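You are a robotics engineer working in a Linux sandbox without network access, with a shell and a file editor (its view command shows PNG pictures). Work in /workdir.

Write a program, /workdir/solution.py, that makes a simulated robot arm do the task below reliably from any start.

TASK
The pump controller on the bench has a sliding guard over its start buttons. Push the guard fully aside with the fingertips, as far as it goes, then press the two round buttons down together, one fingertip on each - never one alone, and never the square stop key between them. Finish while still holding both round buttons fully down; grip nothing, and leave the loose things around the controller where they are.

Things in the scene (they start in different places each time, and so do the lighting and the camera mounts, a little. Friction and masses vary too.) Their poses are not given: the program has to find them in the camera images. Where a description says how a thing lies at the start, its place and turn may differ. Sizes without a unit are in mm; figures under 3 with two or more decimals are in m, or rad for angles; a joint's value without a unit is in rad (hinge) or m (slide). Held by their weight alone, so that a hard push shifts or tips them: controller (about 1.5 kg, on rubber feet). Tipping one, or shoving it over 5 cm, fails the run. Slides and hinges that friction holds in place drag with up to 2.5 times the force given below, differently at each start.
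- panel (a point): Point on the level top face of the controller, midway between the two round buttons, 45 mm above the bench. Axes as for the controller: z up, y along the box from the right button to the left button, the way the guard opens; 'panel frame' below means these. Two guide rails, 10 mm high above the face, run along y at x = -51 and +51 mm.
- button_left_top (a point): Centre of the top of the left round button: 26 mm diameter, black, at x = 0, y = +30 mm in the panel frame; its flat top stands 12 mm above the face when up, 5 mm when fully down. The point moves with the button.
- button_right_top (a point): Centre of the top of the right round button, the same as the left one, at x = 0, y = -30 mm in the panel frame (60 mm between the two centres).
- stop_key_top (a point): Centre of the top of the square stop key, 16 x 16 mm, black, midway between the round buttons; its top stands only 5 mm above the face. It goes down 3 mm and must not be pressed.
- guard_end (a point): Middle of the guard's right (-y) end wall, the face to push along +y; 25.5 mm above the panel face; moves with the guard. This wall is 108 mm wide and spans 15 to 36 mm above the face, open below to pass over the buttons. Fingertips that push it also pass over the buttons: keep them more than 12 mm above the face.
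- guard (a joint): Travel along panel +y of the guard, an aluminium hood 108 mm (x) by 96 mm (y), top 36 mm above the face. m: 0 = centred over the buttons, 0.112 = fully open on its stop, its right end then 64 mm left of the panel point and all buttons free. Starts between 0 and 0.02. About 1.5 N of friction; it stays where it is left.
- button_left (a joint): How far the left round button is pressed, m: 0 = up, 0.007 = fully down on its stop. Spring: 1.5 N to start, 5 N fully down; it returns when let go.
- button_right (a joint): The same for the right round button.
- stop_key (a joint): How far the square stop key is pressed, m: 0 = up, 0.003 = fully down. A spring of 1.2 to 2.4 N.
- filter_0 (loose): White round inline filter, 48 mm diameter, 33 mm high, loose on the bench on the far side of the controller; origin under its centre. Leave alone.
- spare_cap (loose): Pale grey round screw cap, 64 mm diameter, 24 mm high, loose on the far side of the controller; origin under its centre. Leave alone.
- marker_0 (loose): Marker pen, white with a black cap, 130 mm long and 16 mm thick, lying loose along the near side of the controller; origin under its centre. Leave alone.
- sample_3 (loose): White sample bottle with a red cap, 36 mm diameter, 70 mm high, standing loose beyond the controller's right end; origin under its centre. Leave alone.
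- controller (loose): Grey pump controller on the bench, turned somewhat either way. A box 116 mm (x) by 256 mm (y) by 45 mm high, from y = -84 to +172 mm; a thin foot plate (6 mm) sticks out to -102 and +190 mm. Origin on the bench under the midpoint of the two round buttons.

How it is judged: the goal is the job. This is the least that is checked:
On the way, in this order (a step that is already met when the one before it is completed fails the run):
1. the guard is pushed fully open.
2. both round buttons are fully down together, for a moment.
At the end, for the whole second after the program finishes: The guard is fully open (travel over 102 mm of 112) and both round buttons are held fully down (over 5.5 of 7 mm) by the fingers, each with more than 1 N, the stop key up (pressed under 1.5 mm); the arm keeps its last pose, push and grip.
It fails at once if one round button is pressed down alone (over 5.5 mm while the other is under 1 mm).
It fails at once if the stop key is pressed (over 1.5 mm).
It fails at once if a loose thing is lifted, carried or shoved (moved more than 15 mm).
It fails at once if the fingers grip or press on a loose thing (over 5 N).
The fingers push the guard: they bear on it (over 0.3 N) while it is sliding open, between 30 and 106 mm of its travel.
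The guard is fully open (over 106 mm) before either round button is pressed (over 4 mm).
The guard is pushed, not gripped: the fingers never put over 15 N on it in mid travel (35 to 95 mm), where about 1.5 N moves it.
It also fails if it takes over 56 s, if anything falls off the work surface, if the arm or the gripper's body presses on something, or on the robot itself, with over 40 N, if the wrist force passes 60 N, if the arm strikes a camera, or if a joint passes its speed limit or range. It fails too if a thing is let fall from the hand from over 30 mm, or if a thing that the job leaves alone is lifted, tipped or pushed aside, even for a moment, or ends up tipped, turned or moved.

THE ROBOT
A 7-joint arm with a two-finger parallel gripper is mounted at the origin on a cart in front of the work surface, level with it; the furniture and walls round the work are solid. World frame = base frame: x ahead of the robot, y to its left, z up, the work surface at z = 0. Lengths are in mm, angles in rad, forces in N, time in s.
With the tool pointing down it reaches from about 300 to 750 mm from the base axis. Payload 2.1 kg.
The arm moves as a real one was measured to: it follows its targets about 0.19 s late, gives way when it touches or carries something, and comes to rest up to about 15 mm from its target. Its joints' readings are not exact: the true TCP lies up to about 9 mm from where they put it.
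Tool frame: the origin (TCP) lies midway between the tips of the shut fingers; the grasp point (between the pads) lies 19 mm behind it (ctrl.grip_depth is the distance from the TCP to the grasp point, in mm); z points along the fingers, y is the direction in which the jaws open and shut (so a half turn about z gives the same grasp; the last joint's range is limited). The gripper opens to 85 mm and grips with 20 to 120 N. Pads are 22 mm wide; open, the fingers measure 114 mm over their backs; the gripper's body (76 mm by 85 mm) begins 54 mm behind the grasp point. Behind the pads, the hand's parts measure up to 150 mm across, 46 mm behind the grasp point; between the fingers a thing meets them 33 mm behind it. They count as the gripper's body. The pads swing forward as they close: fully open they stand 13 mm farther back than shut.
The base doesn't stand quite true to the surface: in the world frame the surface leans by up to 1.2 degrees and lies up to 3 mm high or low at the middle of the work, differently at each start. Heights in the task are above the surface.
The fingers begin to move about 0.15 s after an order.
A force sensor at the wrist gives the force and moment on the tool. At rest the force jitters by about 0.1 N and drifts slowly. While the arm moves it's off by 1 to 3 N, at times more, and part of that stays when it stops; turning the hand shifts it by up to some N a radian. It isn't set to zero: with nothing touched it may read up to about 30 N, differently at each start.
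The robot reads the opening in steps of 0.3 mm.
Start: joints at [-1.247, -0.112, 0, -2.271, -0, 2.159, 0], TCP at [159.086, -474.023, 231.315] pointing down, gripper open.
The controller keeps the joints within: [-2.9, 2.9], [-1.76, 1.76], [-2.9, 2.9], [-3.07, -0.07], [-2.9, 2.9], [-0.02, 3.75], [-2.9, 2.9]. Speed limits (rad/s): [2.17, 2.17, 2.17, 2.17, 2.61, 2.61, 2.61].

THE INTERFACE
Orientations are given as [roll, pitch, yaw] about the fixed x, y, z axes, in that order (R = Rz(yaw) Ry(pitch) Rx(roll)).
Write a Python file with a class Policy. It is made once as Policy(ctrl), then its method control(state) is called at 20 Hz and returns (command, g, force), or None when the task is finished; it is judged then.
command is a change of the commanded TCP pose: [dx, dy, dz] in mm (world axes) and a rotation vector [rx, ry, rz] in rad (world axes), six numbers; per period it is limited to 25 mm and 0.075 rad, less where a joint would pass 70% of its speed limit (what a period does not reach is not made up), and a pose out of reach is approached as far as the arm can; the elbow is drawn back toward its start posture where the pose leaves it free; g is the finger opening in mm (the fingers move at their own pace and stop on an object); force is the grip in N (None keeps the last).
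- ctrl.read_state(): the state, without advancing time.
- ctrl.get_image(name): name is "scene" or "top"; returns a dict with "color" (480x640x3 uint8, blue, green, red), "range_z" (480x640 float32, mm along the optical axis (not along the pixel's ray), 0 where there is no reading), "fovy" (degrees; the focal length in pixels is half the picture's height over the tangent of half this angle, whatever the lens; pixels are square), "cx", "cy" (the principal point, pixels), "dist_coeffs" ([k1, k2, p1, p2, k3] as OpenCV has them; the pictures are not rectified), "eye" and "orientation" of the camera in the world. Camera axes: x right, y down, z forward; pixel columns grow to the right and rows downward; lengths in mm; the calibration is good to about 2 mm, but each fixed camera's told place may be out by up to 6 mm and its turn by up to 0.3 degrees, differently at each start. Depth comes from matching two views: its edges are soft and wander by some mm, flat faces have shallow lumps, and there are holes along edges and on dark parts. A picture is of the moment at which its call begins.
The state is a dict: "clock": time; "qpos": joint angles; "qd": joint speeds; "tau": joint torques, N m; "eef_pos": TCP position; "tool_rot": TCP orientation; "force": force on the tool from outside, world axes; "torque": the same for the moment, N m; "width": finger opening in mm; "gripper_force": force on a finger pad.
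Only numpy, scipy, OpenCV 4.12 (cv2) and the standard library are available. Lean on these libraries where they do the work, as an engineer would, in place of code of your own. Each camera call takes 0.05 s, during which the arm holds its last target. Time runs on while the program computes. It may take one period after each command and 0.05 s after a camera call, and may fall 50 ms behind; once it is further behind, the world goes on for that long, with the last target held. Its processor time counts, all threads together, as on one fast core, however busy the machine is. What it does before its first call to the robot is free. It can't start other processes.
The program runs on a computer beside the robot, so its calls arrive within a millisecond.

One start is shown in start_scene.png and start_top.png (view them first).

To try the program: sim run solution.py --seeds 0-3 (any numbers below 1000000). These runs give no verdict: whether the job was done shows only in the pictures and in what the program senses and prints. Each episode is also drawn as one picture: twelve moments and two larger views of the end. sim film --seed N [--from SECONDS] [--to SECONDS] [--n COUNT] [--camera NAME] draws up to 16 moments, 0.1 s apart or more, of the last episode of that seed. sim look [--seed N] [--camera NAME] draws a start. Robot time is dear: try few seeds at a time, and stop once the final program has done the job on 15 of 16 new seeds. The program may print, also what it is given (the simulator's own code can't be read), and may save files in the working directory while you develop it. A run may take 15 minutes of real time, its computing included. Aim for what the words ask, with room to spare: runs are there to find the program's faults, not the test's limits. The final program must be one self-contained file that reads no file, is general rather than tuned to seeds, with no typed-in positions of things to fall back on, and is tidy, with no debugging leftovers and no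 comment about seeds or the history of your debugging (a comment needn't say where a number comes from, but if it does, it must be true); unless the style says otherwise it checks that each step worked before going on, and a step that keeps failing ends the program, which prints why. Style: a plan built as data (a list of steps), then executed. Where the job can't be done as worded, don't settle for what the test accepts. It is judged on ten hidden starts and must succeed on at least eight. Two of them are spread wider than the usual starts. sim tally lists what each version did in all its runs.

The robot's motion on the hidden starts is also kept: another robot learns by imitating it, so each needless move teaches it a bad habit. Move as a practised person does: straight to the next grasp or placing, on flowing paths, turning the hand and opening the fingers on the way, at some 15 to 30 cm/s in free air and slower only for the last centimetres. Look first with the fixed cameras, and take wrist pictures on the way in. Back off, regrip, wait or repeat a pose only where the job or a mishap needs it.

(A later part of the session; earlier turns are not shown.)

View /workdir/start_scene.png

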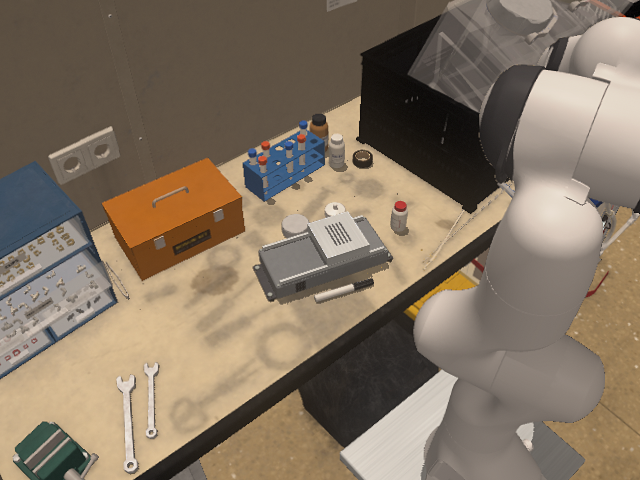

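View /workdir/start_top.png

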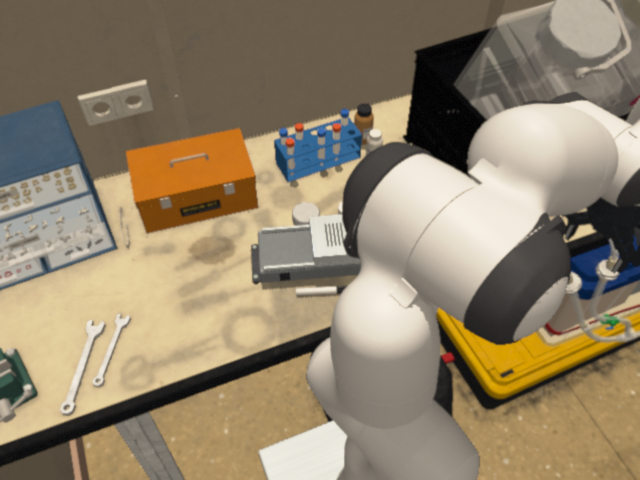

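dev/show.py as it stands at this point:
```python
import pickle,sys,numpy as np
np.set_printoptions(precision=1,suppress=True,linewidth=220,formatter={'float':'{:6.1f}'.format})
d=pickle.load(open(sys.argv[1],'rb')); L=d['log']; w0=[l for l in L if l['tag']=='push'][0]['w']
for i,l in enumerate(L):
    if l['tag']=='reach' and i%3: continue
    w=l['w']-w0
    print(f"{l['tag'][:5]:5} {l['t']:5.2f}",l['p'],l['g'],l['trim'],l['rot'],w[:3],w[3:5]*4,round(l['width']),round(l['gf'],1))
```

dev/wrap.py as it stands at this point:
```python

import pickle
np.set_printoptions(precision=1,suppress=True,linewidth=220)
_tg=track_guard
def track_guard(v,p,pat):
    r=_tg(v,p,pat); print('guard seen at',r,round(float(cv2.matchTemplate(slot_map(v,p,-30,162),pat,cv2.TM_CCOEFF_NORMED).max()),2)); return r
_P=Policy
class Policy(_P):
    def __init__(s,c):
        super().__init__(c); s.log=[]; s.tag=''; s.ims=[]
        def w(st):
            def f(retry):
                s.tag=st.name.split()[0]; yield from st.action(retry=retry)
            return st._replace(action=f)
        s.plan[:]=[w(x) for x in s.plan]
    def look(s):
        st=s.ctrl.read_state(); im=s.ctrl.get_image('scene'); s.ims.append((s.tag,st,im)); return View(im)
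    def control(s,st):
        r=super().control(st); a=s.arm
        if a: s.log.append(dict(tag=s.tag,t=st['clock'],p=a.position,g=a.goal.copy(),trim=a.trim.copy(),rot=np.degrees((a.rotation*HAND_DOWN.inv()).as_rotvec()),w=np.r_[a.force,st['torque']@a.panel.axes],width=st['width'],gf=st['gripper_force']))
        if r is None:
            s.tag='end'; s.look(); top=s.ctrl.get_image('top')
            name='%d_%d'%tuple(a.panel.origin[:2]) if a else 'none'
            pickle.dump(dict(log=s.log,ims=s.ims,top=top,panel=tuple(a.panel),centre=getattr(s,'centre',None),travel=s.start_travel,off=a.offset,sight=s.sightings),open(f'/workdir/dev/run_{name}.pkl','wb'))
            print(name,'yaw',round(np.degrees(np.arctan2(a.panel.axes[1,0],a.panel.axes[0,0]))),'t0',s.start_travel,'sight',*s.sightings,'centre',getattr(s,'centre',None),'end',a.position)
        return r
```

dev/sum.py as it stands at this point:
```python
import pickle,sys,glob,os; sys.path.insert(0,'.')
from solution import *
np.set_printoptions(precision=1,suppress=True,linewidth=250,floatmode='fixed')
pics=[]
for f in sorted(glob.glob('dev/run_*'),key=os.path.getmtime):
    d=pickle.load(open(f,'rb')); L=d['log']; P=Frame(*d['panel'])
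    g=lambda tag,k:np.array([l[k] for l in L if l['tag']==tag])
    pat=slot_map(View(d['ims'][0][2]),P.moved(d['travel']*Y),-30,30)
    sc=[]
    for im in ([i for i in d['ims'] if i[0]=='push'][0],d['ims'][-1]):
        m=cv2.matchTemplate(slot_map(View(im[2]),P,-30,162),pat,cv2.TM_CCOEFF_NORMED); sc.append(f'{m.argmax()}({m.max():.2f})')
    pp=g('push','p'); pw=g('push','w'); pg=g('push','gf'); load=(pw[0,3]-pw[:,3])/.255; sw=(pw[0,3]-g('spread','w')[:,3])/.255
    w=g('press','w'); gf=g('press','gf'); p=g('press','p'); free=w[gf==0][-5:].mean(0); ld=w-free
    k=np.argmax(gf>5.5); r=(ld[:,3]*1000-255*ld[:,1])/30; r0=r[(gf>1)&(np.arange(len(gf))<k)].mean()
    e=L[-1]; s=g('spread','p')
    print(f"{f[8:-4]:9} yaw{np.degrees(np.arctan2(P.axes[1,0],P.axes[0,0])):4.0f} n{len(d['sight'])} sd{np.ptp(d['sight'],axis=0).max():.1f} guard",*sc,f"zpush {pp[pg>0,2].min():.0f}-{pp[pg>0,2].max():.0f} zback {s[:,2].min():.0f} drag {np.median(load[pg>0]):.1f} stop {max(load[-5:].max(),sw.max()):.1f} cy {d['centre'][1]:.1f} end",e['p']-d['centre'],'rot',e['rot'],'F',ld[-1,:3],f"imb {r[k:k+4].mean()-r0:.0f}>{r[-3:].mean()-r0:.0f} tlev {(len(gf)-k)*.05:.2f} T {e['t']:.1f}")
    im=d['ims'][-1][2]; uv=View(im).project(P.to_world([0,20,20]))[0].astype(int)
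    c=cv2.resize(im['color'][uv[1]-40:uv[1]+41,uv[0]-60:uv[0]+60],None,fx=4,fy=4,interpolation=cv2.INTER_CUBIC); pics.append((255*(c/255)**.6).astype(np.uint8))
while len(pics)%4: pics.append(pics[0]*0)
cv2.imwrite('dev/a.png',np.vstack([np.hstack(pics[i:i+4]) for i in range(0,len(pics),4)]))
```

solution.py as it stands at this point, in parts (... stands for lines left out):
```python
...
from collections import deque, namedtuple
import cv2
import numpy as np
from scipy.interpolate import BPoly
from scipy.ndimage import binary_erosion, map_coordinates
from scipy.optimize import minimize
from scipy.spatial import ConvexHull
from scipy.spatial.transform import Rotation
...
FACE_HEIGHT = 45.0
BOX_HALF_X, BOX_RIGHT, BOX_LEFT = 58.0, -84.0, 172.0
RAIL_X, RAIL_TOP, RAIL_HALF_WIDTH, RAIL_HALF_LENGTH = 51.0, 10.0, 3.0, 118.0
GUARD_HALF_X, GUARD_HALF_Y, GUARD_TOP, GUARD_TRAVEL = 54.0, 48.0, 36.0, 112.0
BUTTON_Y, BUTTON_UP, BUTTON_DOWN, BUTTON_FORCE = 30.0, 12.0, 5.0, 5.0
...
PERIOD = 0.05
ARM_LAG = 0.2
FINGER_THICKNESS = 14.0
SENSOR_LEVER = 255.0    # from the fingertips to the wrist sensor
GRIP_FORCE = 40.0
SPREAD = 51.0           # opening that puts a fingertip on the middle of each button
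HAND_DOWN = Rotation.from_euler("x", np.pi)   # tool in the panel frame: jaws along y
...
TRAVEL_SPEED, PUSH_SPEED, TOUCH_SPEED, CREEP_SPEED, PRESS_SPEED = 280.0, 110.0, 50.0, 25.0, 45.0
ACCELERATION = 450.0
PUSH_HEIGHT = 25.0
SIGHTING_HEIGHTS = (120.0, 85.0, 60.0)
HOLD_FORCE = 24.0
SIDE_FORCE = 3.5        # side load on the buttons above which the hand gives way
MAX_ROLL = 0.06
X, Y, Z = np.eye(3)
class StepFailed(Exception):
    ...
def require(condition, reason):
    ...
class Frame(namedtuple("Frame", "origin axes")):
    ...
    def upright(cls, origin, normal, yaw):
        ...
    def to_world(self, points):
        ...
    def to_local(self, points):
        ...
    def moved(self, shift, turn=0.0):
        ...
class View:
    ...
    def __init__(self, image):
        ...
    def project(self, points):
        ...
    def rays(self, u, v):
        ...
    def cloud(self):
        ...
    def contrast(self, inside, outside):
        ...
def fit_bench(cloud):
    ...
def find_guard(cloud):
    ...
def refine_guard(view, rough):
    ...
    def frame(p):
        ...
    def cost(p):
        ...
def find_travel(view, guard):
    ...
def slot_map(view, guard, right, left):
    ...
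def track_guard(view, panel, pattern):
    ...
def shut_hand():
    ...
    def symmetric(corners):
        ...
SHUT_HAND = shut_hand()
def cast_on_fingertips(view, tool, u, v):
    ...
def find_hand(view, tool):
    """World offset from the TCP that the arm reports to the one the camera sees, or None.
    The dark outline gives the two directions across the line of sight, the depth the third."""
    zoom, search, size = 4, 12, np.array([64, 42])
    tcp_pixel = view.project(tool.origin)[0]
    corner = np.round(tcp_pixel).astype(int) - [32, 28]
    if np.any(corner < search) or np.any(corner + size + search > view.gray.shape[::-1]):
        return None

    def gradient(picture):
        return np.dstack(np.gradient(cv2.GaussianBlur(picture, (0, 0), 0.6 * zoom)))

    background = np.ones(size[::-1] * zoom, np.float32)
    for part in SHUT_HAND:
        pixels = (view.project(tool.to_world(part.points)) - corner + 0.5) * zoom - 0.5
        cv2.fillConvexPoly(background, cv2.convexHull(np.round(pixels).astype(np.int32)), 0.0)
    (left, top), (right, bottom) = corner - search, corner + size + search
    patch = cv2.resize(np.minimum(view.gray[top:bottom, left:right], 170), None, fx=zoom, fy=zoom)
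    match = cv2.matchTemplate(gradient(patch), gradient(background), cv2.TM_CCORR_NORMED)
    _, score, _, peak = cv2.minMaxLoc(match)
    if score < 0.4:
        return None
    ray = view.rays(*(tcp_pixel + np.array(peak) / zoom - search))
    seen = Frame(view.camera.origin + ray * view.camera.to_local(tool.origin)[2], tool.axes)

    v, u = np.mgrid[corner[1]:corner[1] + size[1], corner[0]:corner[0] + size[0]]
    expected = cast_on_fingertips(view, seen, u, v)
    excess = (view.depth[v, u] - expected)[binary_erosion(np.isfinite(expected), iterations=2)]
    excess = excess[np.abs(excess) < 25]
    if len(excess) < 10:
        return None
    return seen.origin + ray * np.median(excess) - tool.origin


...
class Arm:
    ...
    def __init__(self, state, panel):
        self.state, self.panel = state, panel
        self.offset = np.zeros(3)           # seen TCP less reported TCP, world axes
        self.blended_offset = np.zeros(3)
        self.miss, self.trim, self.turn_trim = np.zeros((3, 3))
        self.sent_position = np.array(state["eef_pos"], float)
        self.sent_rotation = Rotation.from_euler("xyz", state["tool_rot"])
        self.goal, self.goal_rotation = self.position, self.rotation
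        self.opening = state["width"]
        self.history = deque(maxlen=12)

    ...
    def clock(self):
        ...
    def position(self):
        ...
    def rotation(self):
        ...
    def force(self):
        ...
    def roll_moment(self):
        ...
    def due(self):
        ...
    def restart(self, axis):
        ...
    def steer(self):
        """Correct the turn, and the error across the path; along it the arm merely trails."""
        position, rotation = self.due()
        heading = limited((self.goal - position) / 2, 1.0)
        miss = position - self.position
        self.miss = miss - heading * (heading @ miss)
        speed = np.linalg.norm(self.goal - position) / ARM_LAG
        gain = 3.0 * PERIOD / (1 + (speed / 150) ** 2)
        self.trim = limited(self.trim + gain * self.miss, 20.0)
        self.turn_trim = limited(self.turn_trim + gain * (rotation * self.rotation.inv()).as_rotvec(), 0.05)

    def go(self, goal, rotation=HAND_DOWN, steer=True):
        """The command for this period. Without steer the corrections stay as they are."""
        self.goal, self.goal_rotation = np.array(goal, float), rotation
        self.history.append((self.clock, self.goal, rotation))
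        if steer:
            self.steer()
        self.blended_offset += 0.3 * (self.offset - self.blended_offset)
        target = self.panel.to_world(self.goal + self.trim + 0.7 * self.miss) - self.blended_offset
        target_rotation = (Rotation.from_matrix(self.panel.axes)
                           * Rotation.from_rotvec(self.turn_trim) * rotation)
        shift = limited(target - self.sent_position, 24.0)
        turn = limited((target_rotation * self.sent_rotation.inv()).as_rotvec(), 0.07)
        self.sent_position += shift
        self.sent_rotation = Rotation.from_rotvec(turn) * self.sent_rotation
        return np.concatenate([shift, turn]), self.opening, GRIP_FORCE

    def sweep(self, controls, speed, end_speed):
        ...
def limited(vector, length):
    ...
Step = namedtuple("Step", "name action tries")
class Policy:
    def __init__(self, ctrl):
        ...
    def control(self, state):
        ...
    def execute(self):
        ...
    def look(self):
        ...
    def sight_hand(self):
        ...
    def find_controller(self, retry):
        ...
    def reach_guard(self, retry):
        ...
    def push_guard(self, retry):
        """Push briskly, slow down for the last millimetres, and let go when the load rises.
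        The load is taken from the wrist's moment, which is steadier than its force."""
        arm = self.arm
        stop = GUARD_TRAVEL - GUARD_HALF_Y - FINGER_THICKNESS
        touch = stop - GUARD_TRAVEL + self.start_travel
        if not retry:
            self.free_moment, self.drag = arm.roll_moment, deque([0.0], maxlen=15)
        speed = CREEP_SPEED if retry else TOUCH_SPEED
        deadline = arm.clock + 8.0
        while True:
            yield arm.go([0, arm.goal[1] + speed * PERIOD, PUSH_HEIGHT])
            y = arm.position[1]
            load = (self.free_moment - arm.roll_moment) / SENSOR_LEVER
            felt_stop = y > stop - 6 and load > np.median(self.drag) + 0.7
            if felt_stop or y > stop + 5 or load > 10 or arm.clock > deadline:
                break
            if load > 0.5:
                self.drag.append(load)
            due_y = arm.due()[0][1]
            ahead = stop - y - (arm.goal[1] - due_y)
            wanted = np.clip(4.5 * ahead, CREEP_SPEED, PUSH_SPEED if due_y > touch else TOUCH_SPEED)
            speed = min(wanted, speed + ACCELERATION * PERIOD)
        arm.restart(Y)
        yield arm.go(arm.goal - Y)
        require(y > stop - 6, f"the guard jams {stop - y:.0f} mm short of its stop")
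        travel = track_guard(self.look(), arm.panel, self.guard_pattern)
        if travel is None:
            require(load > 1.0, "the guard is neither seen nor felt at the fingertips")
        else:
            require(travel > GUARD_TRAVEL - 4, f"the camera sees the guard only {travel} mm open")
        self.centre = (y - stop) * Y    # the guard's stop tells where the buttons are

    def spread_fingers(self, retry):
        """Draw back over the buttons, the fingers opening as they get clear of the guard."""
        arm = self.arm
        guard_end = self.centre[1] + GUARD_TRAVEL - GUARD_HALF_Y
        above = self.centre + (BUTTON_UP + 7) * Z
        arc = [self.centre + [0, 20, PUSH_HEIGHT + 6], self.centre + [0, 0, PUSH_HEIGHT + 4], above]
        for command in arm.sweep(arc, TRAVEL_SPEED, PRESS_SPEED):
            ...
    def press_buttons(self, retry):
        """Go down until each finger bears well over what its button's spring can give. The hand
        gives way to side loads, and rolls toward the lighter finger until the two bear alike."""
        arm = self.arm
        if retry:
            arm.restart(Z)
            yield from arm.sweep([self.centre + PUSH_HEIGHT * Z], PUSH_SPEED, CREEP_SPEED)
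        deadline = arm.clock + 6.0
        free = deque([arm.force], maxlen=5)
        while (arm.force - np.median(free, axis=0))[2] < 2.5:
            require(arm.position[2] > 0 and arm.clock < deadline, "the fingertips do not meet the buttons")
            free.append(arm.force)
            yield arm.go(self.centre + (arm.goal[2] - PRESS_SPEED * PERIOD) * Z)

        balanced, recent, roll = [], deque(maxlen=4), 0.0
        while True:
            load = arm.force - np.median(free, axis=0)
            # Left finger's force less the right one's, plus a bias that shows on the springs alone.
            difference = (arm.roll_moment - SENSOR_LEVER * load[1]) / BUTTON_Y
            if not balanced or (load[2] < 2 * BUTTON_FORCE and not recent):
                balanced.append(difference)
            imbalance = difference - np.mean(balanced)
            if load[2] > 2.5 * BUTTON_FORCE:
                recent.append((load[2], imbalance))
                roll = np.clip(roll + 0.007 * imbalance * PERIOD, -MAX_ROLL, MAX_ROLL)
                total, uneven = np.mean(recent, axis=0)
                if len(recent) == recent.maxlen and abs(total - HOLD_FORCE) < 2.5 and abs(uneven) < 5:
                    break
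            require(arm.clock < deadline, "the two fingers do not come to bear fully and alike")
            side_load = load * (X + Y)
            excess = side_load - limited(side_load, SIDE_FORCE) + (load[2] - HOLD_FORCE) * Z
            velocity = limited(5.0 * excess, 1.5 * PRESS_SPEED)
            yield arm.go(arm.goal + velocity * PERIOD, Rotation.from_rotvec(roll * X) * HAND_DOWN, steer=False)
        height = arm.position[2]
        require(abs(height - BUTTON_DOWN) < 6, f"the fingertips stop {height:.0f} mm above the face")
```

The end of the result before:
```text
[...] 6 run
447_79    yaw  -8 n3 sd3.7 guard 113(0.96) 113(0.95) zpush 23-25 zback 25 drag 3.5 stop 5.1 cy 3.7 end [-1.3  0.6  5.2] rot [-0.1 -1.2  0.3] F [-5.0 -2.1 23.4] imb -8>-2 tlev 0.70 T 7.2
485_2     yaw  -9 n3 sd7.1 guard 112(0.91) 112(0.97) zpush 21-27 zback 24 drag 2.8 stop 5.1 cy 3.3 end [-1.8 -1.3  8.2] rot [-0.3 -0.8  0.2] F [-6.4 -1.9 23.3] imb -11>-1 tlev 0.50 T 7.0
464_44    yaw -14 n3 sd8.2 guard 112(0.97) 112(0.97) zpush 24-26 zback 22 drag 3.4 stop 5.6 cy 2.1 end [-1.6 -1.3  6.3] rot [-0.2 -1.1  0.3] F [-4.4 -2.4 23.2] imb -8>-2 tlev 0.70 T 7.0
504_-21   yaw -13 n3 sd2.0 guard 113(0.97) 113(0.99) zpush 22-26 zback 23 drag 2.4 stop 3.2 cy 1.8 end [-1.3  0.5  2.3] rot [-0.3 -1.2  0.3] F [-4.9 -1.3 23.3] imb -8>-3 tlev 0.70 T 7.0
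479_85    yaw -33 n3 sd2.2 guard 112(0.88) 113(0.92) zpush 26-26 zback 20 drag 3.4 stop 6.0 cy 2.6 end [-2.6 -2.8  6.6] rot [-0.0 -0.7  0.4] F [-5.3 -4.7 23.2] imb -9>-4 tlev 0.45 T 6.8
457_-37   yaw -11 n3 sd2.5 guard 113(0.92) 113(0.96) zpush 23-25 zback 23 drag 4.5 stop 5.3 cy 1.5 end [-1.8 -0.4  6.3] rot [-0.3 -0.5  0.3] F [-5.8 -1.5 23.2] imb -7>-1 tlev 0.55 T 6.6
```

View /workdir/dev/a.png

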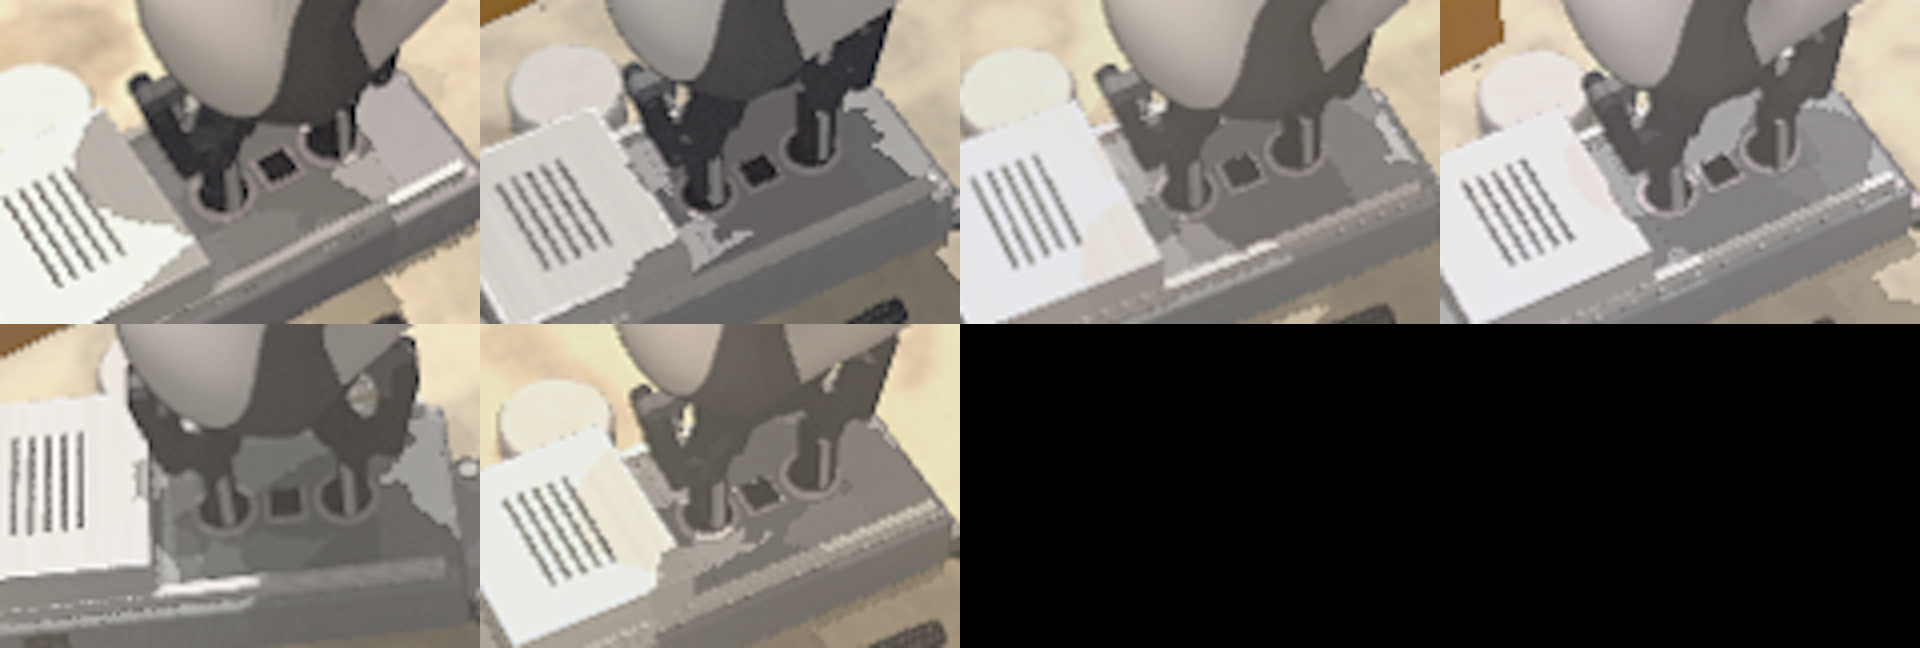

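```bash
cd /workdir; cat solution.py > dev/exp3.py; cat >> dev/exp3.py <<'E'

np.set_printoptions(precision=1,suppress=True)
_P=Policy
_mm=cv2.minMaxLoc
def mm(m):
    r=_mm(m); print('score %.2f'%r[1],end=' '); return r
cv2.minMaxLoc=mm
class Policy(_P):
    def __init__(s,c):
        super().__init__(c); s.plan+= [Step('rock',s.rock,1),Step('tour',s.tour,1)]; s.h=[]
    def control(s,st):
        if s.arm and st['gripper_force']==0: s.h.append((st['force']@s.arm.panel.axes,1000*st['torque']@s.arm.panel.axes[:,0]))
        return super().control(st)
    def rock(s,retry):
        a=s.arm; f0=np.mean([h[0] for h in s.h[-5:]],0); m0=np.mean([h[1] for h in s.h[-5:]]); R0=a.goal_rotation; print()
        for i,r in enumerate(np.r_[np.zeros(20),np.linspace(0,-.06,30),np.linspace(-.06,.09,75)]):
            l=a.force-f0
            if i%4==0: print('cmd %.1f roll %.2f z %.2f imb %.1f pad %.1f'%(np.degrees(r),np.degrees((a.rotation*HAND_DOWN.inv()).as_rotvec()[0]),a.position[2],(a.roll_moment-m0-255*l[1])/30,s.state['gripper_force']),l)
            yield a.go(a.goal,Rotation.from_rotvec(r*X)*R0,steer=False)
    def tour(s,retry):
        a=s.arm; a.restart(X);a.restart(Y);a.restart(Z); yield from a.sweep([a.position+120*Z],200,50); a.opening=0.
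        for x,y,yaw in [(560,120,-45),(560,120,45),(400,150,45),(400,150,-45),(400,-280,-50),(580,-280,45)]:
            g=a.panel.to_local(np.array([x,y,165.])); R=Rotation.from_matrix(a.panel.axes.T)*Rotation.from_euler('xyz',[np.pi,0,np.radians(yaw)])
            g0,R0=a.goal,a.goal_rotation; rv=(R*R0.inv()).as_rotvec()
            for u in np.r_[(1-np.cos(np.linspace(0,np.pi,40)))/2,1,1,1,1]: yield a.go(g0+(g-g0)*u,Rotation.from_rotvec(rv*u)*R0)
            n=len(s.sightings); s.sight_hand(); print(x,y,yaw,s.sightings[n:])
E
sim run dev/exp3.py --seeds 1
```

```text
seed 1: ran (29.15 s)
  peaks (forces smoothed over 0.04 s; joint_speed as a share of its limit): {'wrist_N': 25.91, 'joint_speed': 0.49}
  printed:
    score 0.68 score 0.60 score 0.58 score 0.96 
    cmd 0.0 roll -0.91 z 3.52 imb 4.6 pad 11.7 [-4.4  0.9 23.5]
    cmd 0.0 roll -1.25 z 3.58 imb 14.3 pad 11.8 [-4.   0.2 23.7]
    cmd 0.0 roll -1.31 z 3.63 imb 16.0 pad 11.7 [-4.2  0.2 23.6]
    cmd 0.0 roll -1.35 z 3.64 imb 15.3 pad 11.7 [-4.2  0.4 23.7]
    cmd 0.0 roll -1.38 z 3.68 imb 16.5 pad 11.7 [-4.1  0.3 23.8]
    cmd 0.0 roll -1.42 z 3.69 imb 16.3 pad 11.7 [-4.   0.4 23.8]
    cmd -0.5 roll -1.46 z 3.72 imb 15.8 pad 11.8 [-4.1  0.4 24.1]
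    cmd -0.9 roll -1.64 z 3.80 imb 16.2 pad 11.9 [-4.5  0.2 24.1]
    cmd -1.4 roll -2.10 z 4.04 imb 12.7 pad 12.0 [-4.6  0.5 24.3]
    cmd -1.9 roll -2.59 z 4.31 imb 12.8 pad 12.1 [-4.6  0.5 24.5]
    cmd -2.4 roll -3.08 z 4.54 imb 11.1 pad 12.2 [-4.8  0.7 24.5]
    cmd -2.8 roll -3.58 z 4.79 imb 13.2 pad 12.3 [-4.7  0.4 24.9]
    cmd -3.3 roll -4.07 z 5.04 imb 9.6 pad 12.4 [-4.9  0.8 25. ]
    cmd -3.2 roll -4.57 z 5.31 imb 9.2 pad 12.5 [-4.5  0.9 25. ]
    cmd -2.7 roll -4.69 z 5.39 imb 9.3 pad 12.3 [-4.4  0.8 25. ]
    cmd -2.3 roll -4.70 z 5.42 imb 8.8 pad 12.3 [-4.5  0.9 24.9]
    cmd -1.8 roll -4.69 z 5.38 imb 8.9 pad 12.3 [-4.5  0.9 24.9]
    cmd -1.3 roll -4.61 z 5.38 imb 9.4 pad 11.9 [-4.3  0.5 24.2]
    cmd -0.9 roll -4.30 z 5.34 imb 7.9 pad 10.1 [-1.7  0.2 20.4]
    cmd -0.4 roll -3.94 z 5.15 imb 7.9 pad 9.4 [ 0.2 -0.2 18.9]
    cmd 0.0 roll -3.56 z 4.96 imb 8.2 pad 9.5 [-0.   0.1 19.2]
    cmd 0.5 roll -3.16 z 4.74 imb 9.8 pad 9.6 [-0.3  0.1 18.9]
    cmd 1.0 roll -2.77 z 4.53 imb 10.3 pad 9.7 [-0.7  0.3 19.3]
    cmd 1.4 roll -2.38 z 4.34 imb 12.3 pad 9.8 [-1.1  0.3 19.9]
    cmd 1.9 roll -2.01 z 4.14 imb 12.2 pad 9.9 [-1.5  0.5 19.7]
    cmd 2.4 roll -1.64 z 3.98 imb 14.8 pad 9.9 [-1.8  0.4 19.9]
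    cmd 2.8 roll -1.21 z 3.76 imb 14.1 pad 9.8 [-1.7  0.5 19.7]
    cmd 3.3 roll -0.79 z 3.66 imb 6.4 pad 9.8 [-1.8  0.7 19.9]
    cmd 3.8 roll -0.45 z 3.66 imb -6.2 pad 9.9 [-2.   1.3 20.4]
    cmd 4.2 roll -0.05 z 3.83 imb -7.2 pad 9.9 [-2.4  1.5 20.4]
    cmd 4.7 roll 0.39 z 4.03 imb -7.6 pad 10.0 [-2.   1.6 20.5]
    cmd 5.2 roll 0.83 z 4.25 imb -5.1 pad 10.1 [-2.2  1.5 20.5]
    score 0.44 560 120 -45 [array([ 2. ,  1.8, -7.4])]
    score 0.29 560 120 45 []
    score 0.29 400 150 45 []
    score 0.50 400 150 -45 [array([ 0.6,  1. , -4.8])]
    score 0.52 400 -280 -50 [array([ 3.7,  5.6, -3.5])]
    score 0.25 580 -280 45 []
    The guard is open and both buttons are held down.
seed 1 drawn, picture: /workdir/pics/film_21_1.png
1 run
```

```bash
cd /workdir; python3 - <<'E'
s=open('solution.py').read()
def rep(a,b):
    global s
    assert s.count(a)==1,a
    s=s.replace(a,b)
def between(a,b,new):
    global s
    i=s.index(a); j=s.index(b,i) if b else len(s); s=s[:i]+new+s[j:]
between("    match = cv2.matchTemplate(gradient","    ray = view.rays(*",'''    outline = gradient(background)
    match = cv2.matchTemplate(gradient(patch), outline, cv2.TM_CCORR) / np.sum(outline ** 2)
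    _, contrast, _, peak = cv2.minMaxLoc(match)
    if contrast < 20:
        return None
''')
rep("self.miss, self.trim, self.turn_trim = np.zeros((3, 3))","self.miss, self.trim, self.turn_miss, self.turn_trim = np.zeros((4, 3))")
rep("        self.turn_trim = limited(self.turn_trim + gain * (rotation * self.rotation.inv()).as_rotvec(), 0.05)\n",
"        self.turn_trim = limited(self.turn_trim + 0.5 * gain * self.turn_miss, 0.05)\n")
rep("        speed = np.linalg.norm(self.goal - position)","        self.turn_miss = limited((rotation * self.rotation.inv()).as_rotvec(), 0.03)\n        speed = np.linalg.norm(self.goal - position)")
rep("Rotation.from_rotvec(self.turn_trim) * rotation","Rotation.from_rotvec(self.turn_trim + 0.7 * self.turn_miss) * rotation")
rep("y > stop + 5","y > stop + 7")
between("        deadline = arm.clock + 6.0",None,'''        deadline = arm.clock + 8.0
        free = deque([arm.force], maxlen=5)
        top = arm.position[2]
        while (arm.force - np.median(free, axis=0))[2] < 2.5:
            top = arm.position[2]
            require(top > 0 and arm.clock < deadline, "the fingertips do not meet the buttons")
            free.append(arm.force)
            yield arm.go(self.centre + (arm.goal[2] - PRESS_SPEED * PERIOD) * Z)

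        on_springs, bottomed, roll, roll_trim, settled = [], False, 0.0, 0.0, 0
        while settled < 6:
            require(arm.clock < deadline, "the two fingers do not come to bear fully and alike")
            load = arm.force - np.median(free, axis=0)
            # Left finger's force less the right one's, plus a bias that shows on the springs alone.
            difference = (arm.roll_moment - SENSOR_LEVER * load[1]) / BUTTON_Y
            if not bottomed:
                if load[2] < 2 * BUTTON_FORCE or not on_springs:
                    on_springs.append(difference)
                bottomed = load[2] > 2.5 * BUTTON_FORCE
            else:
                imbalance = difference - np.mean(on_springs)
                roll_trim = np.clip(roll_trim + 0.0025 * imbalance * PERIOD, -MAX_ROLL, MAX_ROLL)
                roll = roll_trim + 0.001 * imbalance
                settled = settled + 1 if abs(load[2] - HOLD_FORCE) < 3 and abs(imbalance) < 6 else 0
            side_load = load * (X + Y)
            excess = side_load - limited(side_load, SIDE_FORCE) + (load[2] - HOLD_FORCE) * Z
            velocity = limited(5.0 * excess, 1.5 * PRESS_SPEED)
            yield arm.go(arm.goal + velocity * PERIOD, Rotation.from_rotvec(roll * X) * HAND_DOWN, steer=False)
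        stroke = top - arm.position[2]
        require(stroke > (BUTTON_UP - BUTTON_DOWN) - 2, f"the fingertips sank only {stroke:.1f} mm")
''')
open('solution.py','w').write(s)
w=open('dev/wrap.py').read()
w=w.replace("    def look(s):","""        s.plan.append(Step('after',s.after,1))
    def after(s,retry):
        s.tag='after'
        for i in range(20): yield np.zeros(6),s.arm.opening,None
    def look(s):""")
w+='''
_mm=cv2.minMaxLoc
def mm(m):
    r=_mm(m); print('score %.2f'%r[1],end=' '); return r
cv2.minMaxLoc=mm
'''
open('dev/wrap.py','w').write(w)
t=open('dev/sum.py').read()
t=t.replace("w=g('press','w'); gf=g('press','gf');","w=np.vstack([g('press','w'),g('after','w')]); gf=np.r_[g('press','gf'),g('after','gf')];").replace("tlev {(len(gf)-k)*.05:.2f}","tlev {(len(gf)-k-21)*.05:.2f} roll {g('press','rot')[k,0]:.2f}>{g('press','rot')[-1,0]:.2f}>{e['rot'][0]:.2f} stroke {p[np.argmax(ld[:,2]>2.5)-1,2]-p[-1,2]:.1f}")
open('dev/sum.py','w').write(t)
e=open('dev/exp3.py').read(); e=e[e.index("\nnp.set_print"):]
e=e.replace("Step('rock',s.rock,1),Step('tour',s.tour,1)]","Step('tour',s.tour,1)]; s.plan[1:5]=[]; s.ims=[]").replace("a.restart(X);a.restart(Y);a.restart(Z); yield from a.sweep([a.position+120*Z],200,50); ","")
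e=e.replace("[(560,120,-45),(560,120,45),(400,150,45),(400,150,-45),(400,-280,-50),(580,-280,45)]","[(420,-260,45),(580,-280,45),(560,-60,45),(560,100,45),(420,100,45)]")
e+='''        import pickle; pickle.dump(s.ims,open('/workdir/dev/tour.pkl','wb'))
    def look(s):
        st=s.ctrl.read_state(); im=s.ctrl.get_image('scene'); s.ims.append((st,im)); return View(im)
'''
open('dev/exp3.py','w').write(s+e)
E
mv dev/run_* dev/old; cat solution.py dev/wrap.py > dev/logged.py; sim run dev/logged.py --seeds 0-3 | grep -v drawn; python3 dev/sum.py; python3 dev/show.py dev/run_508_-41.pkl | grep -E 'press|after'; sim run dev/exp3.py --seeds 1
cat > dev/t9.py <<'E'
import pickle,sys; sys.path.insert(0,'.')
from solution import *
r=[]
for st,im in pickle.load(open('dev/tour.pkl','rb'))[1:]:
    v=View(im); uv=v.project(st['eef_pos'])[0]; u0,v0=int(uv[0])-40,int(uv[1])-45
    a=cv2.resize(im['color'][v0:v0+80,u0:u0+80],None,fx=5,fy=5,interpolation=cv2.INTER_CUBIC)
    o=find_hand(v,Frame(st['eef_pos'],Rotation.from_euler('xyz',st['tool_rot']).as_matrix()))
    if o is not None: cv2.circle(a,tuple(((v.project(st['eef_pos']+o)[0]-[u0,v0]+.5)*5).astype(int)),3,(0,0,255),-1)
    r.append(a)
cv2.imwrite('dev/b.png',np.hstack(r))
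E
python3 dev/t9.py
```

View /workdir/dev/b.png

```text
seed 0: ran (9.45 s)
  peaks (forces smoothed over 0.04 s; joint_speed as a share of its limit): {'wrist_N': 26.12, 'joint_speed': 0.22}
  printed:
    score 74.85 score 63.40 score 71.37 score 0.93 guard seen at 112 0.93
    The guard is open and both buttons are held down.
    470_-76 yaw -11 t0 0.5 sight [-6.8  0.5 -4.5] [-6.8 -0.4 -5.3] [-4.2 -2.4 -8.9] centre [-0.  -0.6 -0. ] end [-2.8 -0.6  3.2]
seed 1: ran (9.55 s)
  peaks (forces smoothed over 0.04 s; joint_speed as a share of its limit): {'wrist_N': 25.81, 'joint_speed': 0.25}
  printed:
    score 86.38 score 82.67 score 88.85 score 0.97 guard seen at 113 0.97
    The guard is open and both buttons are held down.
    508_-41 yaw 21 t0 15.5 sight [ 3.7  3.5 -6.9] [ 3.2  3.6 -6.7] [ 4.3  2.1 -8.8] centre [-0.  -1.2 -0. ] end [-2.7 -0.9  3.7]
seed 2: ran (9.15 s)
  peaks (forces smoothed over 0.04 s; joint_speed as a share of its limit): {'wrist_N': 26.18, 'joint_speed': 0.25}
  printed:
    score 96.08 score 92.50 score 89.28 score 0.94 guard seen at 112 0.94
    The guard is open and both buttons are held down.
    491_5 yaw -36 t0 7.0 sight [-3.5  7.6 -6.5] [-5.2  9.1 -4.9] [-5.3  9.2 -5. ] centre [0.  0.9 0. ] end [-2.8 -1.7  5.9]
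seed 3: ran (9.25 s)
  peaks (forces smoothed over 0.04 s; joint_speed as a share of its limit): {'wrist_N': 24.31, 'joint_speed': 0.25}
  printed:
    score 91.73 score 87.50 score 80.02 score 0.92 guard seen at 112 0.92
    The guard is open and both buttons are held down.
    485_2 yaw -9 t0 0.0 sight [ 3.3  1.4 -3.1] [-0.9  4.8  1.8] [-1.9  5.6  3.1] centre [0.  3.2 0. ] end [-2.3  2.   7.8]
4 run
508_-41   yaw  21 n3 sd2.0 guard 113(0.97) 113(0.92) zpush 21-25 zback 25 drag 3.3 stop 8.1 cy -1.2 end [-2.7  0.4  3.7] rot [-0.7 -1.2 -0.2] F [-4.1  1.8 23.8] imb -6>0 tlev 1.00 roll 0.08>-0.84>-0.70 stroke 9.0 T 8.2
470_-76   yaw -11 n3 sd4.4 guard 112(0.93) 112(0.95) zpush 23-25 zback 25 drag 2.3 stop 5.3 cy -0.6 end [-2.8 -0.0  3.2] rot [-0.8 -2.0  0.1] F [-4.2  0.3 23.1] imb -13>1 tlev 0.95 roll -0.17>-0.63>-0.80 stroke 8.2 T 8.1
485_2     yaw  -9 n3 sd6.2 guard 112(0.92) 112(0.97) zpush 22-26 zback 23 drag 2.9 stop 5.3 cy 3.2 end [-2.3 -1.3  7.8] rot [-0.1 -0.7  0.0] F [-5.7 -1.4 22.5] imb 3>-1 tlev 0.40 roll -0.29>-0.23>-0.12 stroke 7.9 T 7.8
491_5     yaw -36 n3 sd1.7 guard 112(0.94) 112(0.95) zpush 25-25 zback 21 drag 3.6 stop 5.4 cy 0.9 end [-2.8 -2.6  5.9] rot [-0.1 -0.8 -0.0] F [-5.2 -3.3 23.1] imb -2>-8 tlev 0.45 roll -0.26>-0.27>-0.13 stroke 9.2 T 7.8
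press  5.35 [  -2.2    1.8   30.8] [   0.0   -1.2   16.8] [   0.8    0.8    4.2] [  -0.7   -0.5   -0.3] [   0.2   -0.8    1.0] [  -0.0   -0.0] 51 0.0
press  5.40 [  -2.4    0.6   28.3] [   0.0   -1.2   14.5] [   1.2    0.6    4.2] [  -0.6   -0.4   -0.3] [   0.3   -0.5    0.4] [   0.0   -0.1] 51 0.0
press  5.45 [  -2.6    0.1   25.7] [   0.0   -1.2   12.2] [   1.5    0.4    4.2] [  -0.4   -0.2   -0.3] [   0.4   -0.1    0.1] [   0.1   -0.0] 51 0.0
press  5.50 [  -2.8   -0.1   23.4] [   0.0   -1.2   10.0] [   1.9    0.3    4.2] [  -0.3    0.0   -0.3] [   0.4    0.1    0.2] [   0.2   -0.1] 51 0.0
press  5.55 [  -2.8   -0.3   21.4] [   0.0   -1.2    7.8] [   2.3    0.1    4.2] [  -0.2    0.2   -0.2] [   1.0    0.1    0.4] [   0.2   -0.1] 51 0.0
press  5.60 [  -3.0   -0.7   19.6] [   0.0   -1.2    5.5] [   2.7    0.1    4.2] [  -0.1    0.3   -0.2] [   0.4    0.8    0.2] [   0.2   -0.1] 51 0.0
press  5.65 [  -3.3   -0.9   17.9] [   0.0   -1.2    3.2] [   3.2    0.0    4.2] [   0.0    0.4   -0.2] [   0.7    0.2   -0.0] [   0.2   -0.1] 51 0.0
press  5.70 [  -3.5   -1.1   16.3] [   0.0   -1.2    1.0] [   3.6   -0.0    4.2] [   0.1    0.5   -0.2] [   0.2    0.1    0.3] [   0.2   -0.1] 51 0.0
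press  5.75 [  -3.4   -1.2   14.5] [  -0.0   -1.2   -1.2] [   4.1   -0.0    4.2] [   0.1    0.5   -0.3] [   0.8    0.5    0.5] [   0.1   -0.1] 51 0.0
press  5.80 [  -3.0   -1.2   12.7] [  -0.0   -1.2   -3.5] [   4.5   -0.0    4.2] [   0.1    0.5   -0.2] [   0.6   -0.1    0.4] [   0.1   -0.0] 51 0.0
press  5.85 [  -2.6   -1.1   10.8] [   0.0   -1.2   -6.9] [   4.5   -0.0    4.2] [   0.1    0.4   -0.2] [  -1.4   -0.1    3.2] [  -0.4    2.0] 51 1.7
press  5.90 [  -2.6   -1.2    9.3] [  -0.0   -1.2  -10.2] [   4.5   -0.0    4.2] [   0.1    0.4   -0.2] [  -1.9    1.5    4.8] [   1.2    2.2] 51 2.4
press  5.95 [  -2.5   -1.2    8.3] [  -0.0   -1.2  -13.6] [   4.5   -0.0    4.2] [   0.1    0.4   -0.2] [  -2.6    1.4    5.7] [   0.9    3.0] 51 2.8
press  6.00 [  -2.6   -1.2    7.6] [  -0.1   -1.2  -17.0] [   4.5   -0.0    4.2] [   0.1    0.4   -0.2] [  -3.6    1.1    7.1] [   1.0    3.6] 51 3.2
press  6.05 [  -2.6   -1.2    6.8] [  -0.2   -1.2  -20.4] [   4.5   -0.0    4.2] [   0.1    0.4   -0.2] [  -3.2    1.2    8.1] [   1.5    4.0] 51 3.6
press  6.10 [  -2.5   -1.2    5.8] [  -0.4   -1.1  -23.7] [   4.5   -0.0    4.2] [   0.1    0.4   -0.2] [  -3.7    1.9    8.9] [   1.7    4.5] 51 4.1
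press  6.15 [  -2.5   -1.2    4.4] [  -1.1   -0.8  -26.0] [   4.5   -0.0    4.2] [   0.1    0.4   -0.2] [  -5.6    2.6   15.2] [   1.7    6.7] 51 8.1
press  6.20 [  -2.4   -1.3    4.3] [  -2.9   -0.0  -27.4] [   4.5   -0.0    4.2] [   0.0    0.4   -0.2] [  -9.6    5.0   19.0] [   4.2   11.0] 51 8.9
press  6.25 [  -2.5   -1.2    4.2] [  -4.2    0.7  -28.6] [   4.5   -0.0    4.2] [   0.0    0.4   -0.2] [  -7.6    4.7   19.6] [   3.9    8.7] 51 9.5
press  6.30 [  -2.5   -1.2    4.2] [  -5.5    1.3  -29.5] [   4.5   -0.0    4.2] [  -0.0    0.4   -0.2] [  -8.1    4.3   20.4] [   3.4    9.3] 51 9.9
press  6.35 [  -2.5   -1.2    4.0] [  -7.2    2.1  -29.5] [   4.5   -0.0    4.2] [  -0.1    0.4   -0.1] [  -9.4    4.6   24.4] [   3.3   10.7] 51 12.2
press  6.40 [  -2.5   -1.2    4.0] [  -8.7    2.8  -29.7] [   4.5   -0.0    4.2] [  -0.1    0.3   -0.1] [  -8.7    4.4   23.8] [   3.0    9.9] 51 11.6
press  6.45 [  -2.6   -1.1    3.8] [ -10.1    3.4  -29.6] [   4.5   -0.0    4.2] [  -0.2    0.2   -0.1] [  -8.2    4.3   24.7] [   3.1    9.7] 51 12.2
press  6.50 [  -2.6   -1.1    3.8] [ -11.3    3.9  -29.7] [   4.5   -0.0    4.2] [  -0.4    0.0   -0.1] [  -7.3    3.4   23.8] [   2.4    8.8] 51 11.7
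press  6.55 [  -2.6   -1.1    3.7] [ -12.3    4.4  -29.6] [   4.5   -0.0    4.2] [  -0.5   -0.2   -0.0] [  -6.7    3.7   24.8] [   2.5    8.3] 51 12.2
press  6.60 [  -2.6   -1.0    3.7] [ -13.0    4.7  -29.9] [   4.5   -0.0    4.2] [  -0.7   -0.4   -0.0] [  -5.5    2.7   23.0] [   2.2    7.0] 51 11.4
press  6.65 [  -2.6   -1.0    3.7] [ -13.6    4.9  -30.2] [   4.5   -0.0    4.2] [  -0.8   -0.5    0.0] [  -4.9    2.7   23.3] [   2.8    6.3] 51 11.4
press  6.70 [  -2.6   -0.9    3.8] [ -14.1    5.1  -30.4] [   4.5   -0.0    4.2] [  -0.9   -0.7    0.0] [  -4.9    2.3   23.4] [   2.8    5.7] 51 11.4
press  6.75 [  -2.7   -1.0    3.8] [ -14.5    5.3  -30.7] [   4.5   -0.0    4.2] [  -0.9   -0.8    0.0] [  -4.0    2.3   23.0] [   2.9    5.1] 51 11.3
press  6.80 [  -2.7   -0.9    3.7] [ -14.8    5.4  -31.1] [   4.5   -0.0    4.2] [  -1.0   -0.9    0.0] [  -3.9    2.0   22.9] [   2.6    5.0] 51 11.3
press  6.85 [  -2.7   -0.9    3.7] [ -15.1    5.5  -31.4] [   4.5   -0.0    4.2] [  -0.9   -0.9   -0.1] [  -3.8    2.0   23.0] [   2.5    5.0] 51 11.3
press  6.90 [  -2.7   -0.9    3.7] [ -15.3    5.6  -31.7] [   4.5   -0.0    4.2] [  -0.9   -0.9   -0.2] [  -3.8    1.8   23.1] [   2.4    5.0] 51 11.4
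press  6.95 [  -2.7   -0.9    3.7] [ -15.6    5.7  -31.9] [   4.5   -0.0    4.2] [  -0.9   -0.9   -0.2] [  -3.8    2.0   23.4] [   2.4    5.1] 51 11.5
press  7.00 [  -2.7   -0.9    3.7] [ -15.9    5.8  -32.1] [   4.5   -0.0    4.2] [  -0.9   -0.9   -0.2] [  -3.7    1.9   23.8] [   2.3    5.1] 51 11.7
press  7.05 [  -2.7   -0.9    3.7] [ -16.1    5.9  -32.2] [   4.5   -0.0    4.2] [  -0.8   -1.0   -0.2] [  -3.6    1.8   23.9] [   2.4    5.0] 51 11.7
press  7.10 [  -2.7   -0.9    3.7] [ -16.3    6.0  -32.3] [   4.5   -0.0    4.2] [  -0.8   -1.0   -0.2] [  -3.7    1.9   24.0] [   2.3    4.9] 51 11.8
after  7.15 [  -2.7   -0.9    3.7] [ -16.3    6.0  -32.3] [   4.5   -0.0    4.2] [  -0.8   -1.0   -0.2] [  -3.6    1.9   24.1] [   2.1    4.8] 51 11.8
after  7.20 [  -2.7   -0.9    3.7] [ -16.3    6.0  -32.3] [   4.5   -0.0    4.2] [  -0.8   -1.1   -0.2] [  -3.7    1.8   23.9] [   2.1    4.7] 51 11.8
after  7.25 [  -2.7   -0.9    3.7] [ -16.3    6.0  -32.3] [   4.5   -0.0    4.2] [  -0.8   -1.1   -0.2] [  -3.6    1.9   23.9] [   2.1    4.6] 51 11.8
after  7.30 [  -2.7   -0.9    3.7] [ -16.3    6.0  -32.3] [   4.5   -0.0    4.2] [  -0.8   -1.1   -0.2] [  -3.6    1.9   23.9] [   2.1    4.6] 51 11.8
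after  7.35 [  -2.7   -0.9    3.7] [ -16.3    6.0  -32.3] [   4.5   -0.0    4.2] [  -0.8   -1.2   -0.2] [  -3.7    1.9   24.0] [   2.1    4.6] 51 11.8
after  7.40 [  -2.7   -0.9    3.7] [ -16.3    6.0  -32.3] [   4.5   -0.0    4.2] [  -0.7   -1.2   -0.2] [  -3.5    2.0   24.0] [   2.2    4.6] 51 11.8
after  7.45 [  -2.7   -0.9    3.7] [ -16.3    6.0  -32.3] [   4.5   -0.0    4.2] [  -0.7   -1.2   -0.2] [  -3.5    2.1   24.0] [   2.1    4.5] 51 11.8
after  7.50 [  -2.7   -0.9    3.7] [ -16.3    6.0  -32.3] [   4.5   -0.0    4.2] [  -0.7   -1.2   -0.2] [  -3.6    2.2   24.2] [   2.1    4.6] 51 11.8
after  7.55 [  -2.8   -0.9    3.7] [ -16.3    6.0  -32.3] [   4.5   -0.0    4.2] [  -0.7   -1.2   -0.2] [  -3.7    2.1   24.0] [   2.1    4.6] 51 11.8
after  7.60 [  -2.7   -0.9    3.7] [ -16.3    6.0  -32.3] [   4.5   -0.0    4.2] [  -0.7   -1.2   -0.2] [  -3.6    2.2   24.0] [   2.1    4.5] 51 11.7
after  7.65 [  -2.8   -0.9    3.7] [ -16.3    6.0  -32.3] [   4.5   -0.0    4.2] [  -0.7   -1.2   -0.2] [  -3.6    2.1   24.0] [   2.0    4.5] 51 11.7
after  7.70 [  -2.7   -0.9    3.7] [ -16.3    6.0  -32.3] [   4.5   -0.0    4.2] [  -0.7   -1.2   -0.2] [  -3.6    2.0   24.0] [   2.1    4.6] 51 11.7
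after  7.75 [  -2.7   -0.9    3.7] [ -16.3    6.0  -32.3] [   4.5   -0.0    4.2] [  -0.7   -1.2   -0.2] [  -3.7    2.0   24.1] [   2.0    4.6] 51 11.7
after  7.80 [  -2.8   -0.9    3.7] [ -16.3    6.0  -32.3] [   4.5   -0.0    4.2] [  -0.7   -1.2   -0.2] [  -3.7    2.1   24.2] [   2.0    4.6] 51 11.7
after  7.85 [  -2.7   -0.9    3.7] [ -16.3    6.0  -32.3] [   4.5   -0.0    4.2] [  -0.7   -1.2   -0.2] [  -3.6    2.1   24.1] [   2.0    4.5] 51 11.7
after  7.90 [  -2.7   -0.8    3.7] [ -16.3    6.0  -32.3] [   4.5   -0.0    4.2] [  -0.7   -1.2   -0.2] [  -3.6    2.1   24.0] [   2.0    4.6] 51 11.7
after  7.95 [  -2.7   -0.9    3.7] [ -16.3    6.0  -32.3] [   4.5   -0.0    4.2] [  -0.7   -1.2   -0.2] [  -3.6    2.0   24.0] [   2.0    4.6] 51 11.7
after  8.00 [  -2.7   -0.8    3.7] [ -16.3    6.0  -32.3] [   4.5   -0.0    4.2] [  -0.7   -1.2   -0.2] [  -3.6    2.1   24.1] [   2.0    4.6] 51 11.7
after  8.05 [  -2.7   -0.9    3.7] [ -16.3    6.0  -32.3] [   4.5   -0.0    4.2] [  -0.7   -1.2   -0.2] [  -3.6    2.1   24.0] [   2.0    4.6] 51 11.7
after  8.10 [  -2.7   -0.8    3.7] [ -16.3    6.0  -32.3] [   4.5   -0.0    4.2] [  -0.7   -1.2   -0.2] [  -3.6    2.0   24.1] [   1.9    4.6] 51 11.7
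after  8.15 [  -2.7   -0.9    3.7] [ -16.3    6.0  -32.3] [   4.5   -0.0    4.2] [  -0.7   -1.2   -0.2] [  -3.6    2.1   24.1] [   1.9    4.6] 51 11.7
seed 1: ran (12.65 s)
  peaks (forces smoothed over 0.04 s; joint_speed as a share of its limit): {'wrist_N': 0.91, 'joint_speed': 0.41}
  printed:
    score 71.17 420 -260 45 []
    score 39.16 580 -280 45 [array([ 3.9,  7.1, 11.6])]
    score 91.06 560 -60 45 [array([-0.8,  6.5, -0.9])]
    score 41.49 560 100 45 [array([-1.7,  4.3, -1.8])]
    score 51.63 420 100 45 [array([-3.1,  4. ,  2.1])]
    The guard is open and both buttons are held down.
seed 1 drawn, picture: /workdir/pics/film_26_1.png
1 run
```

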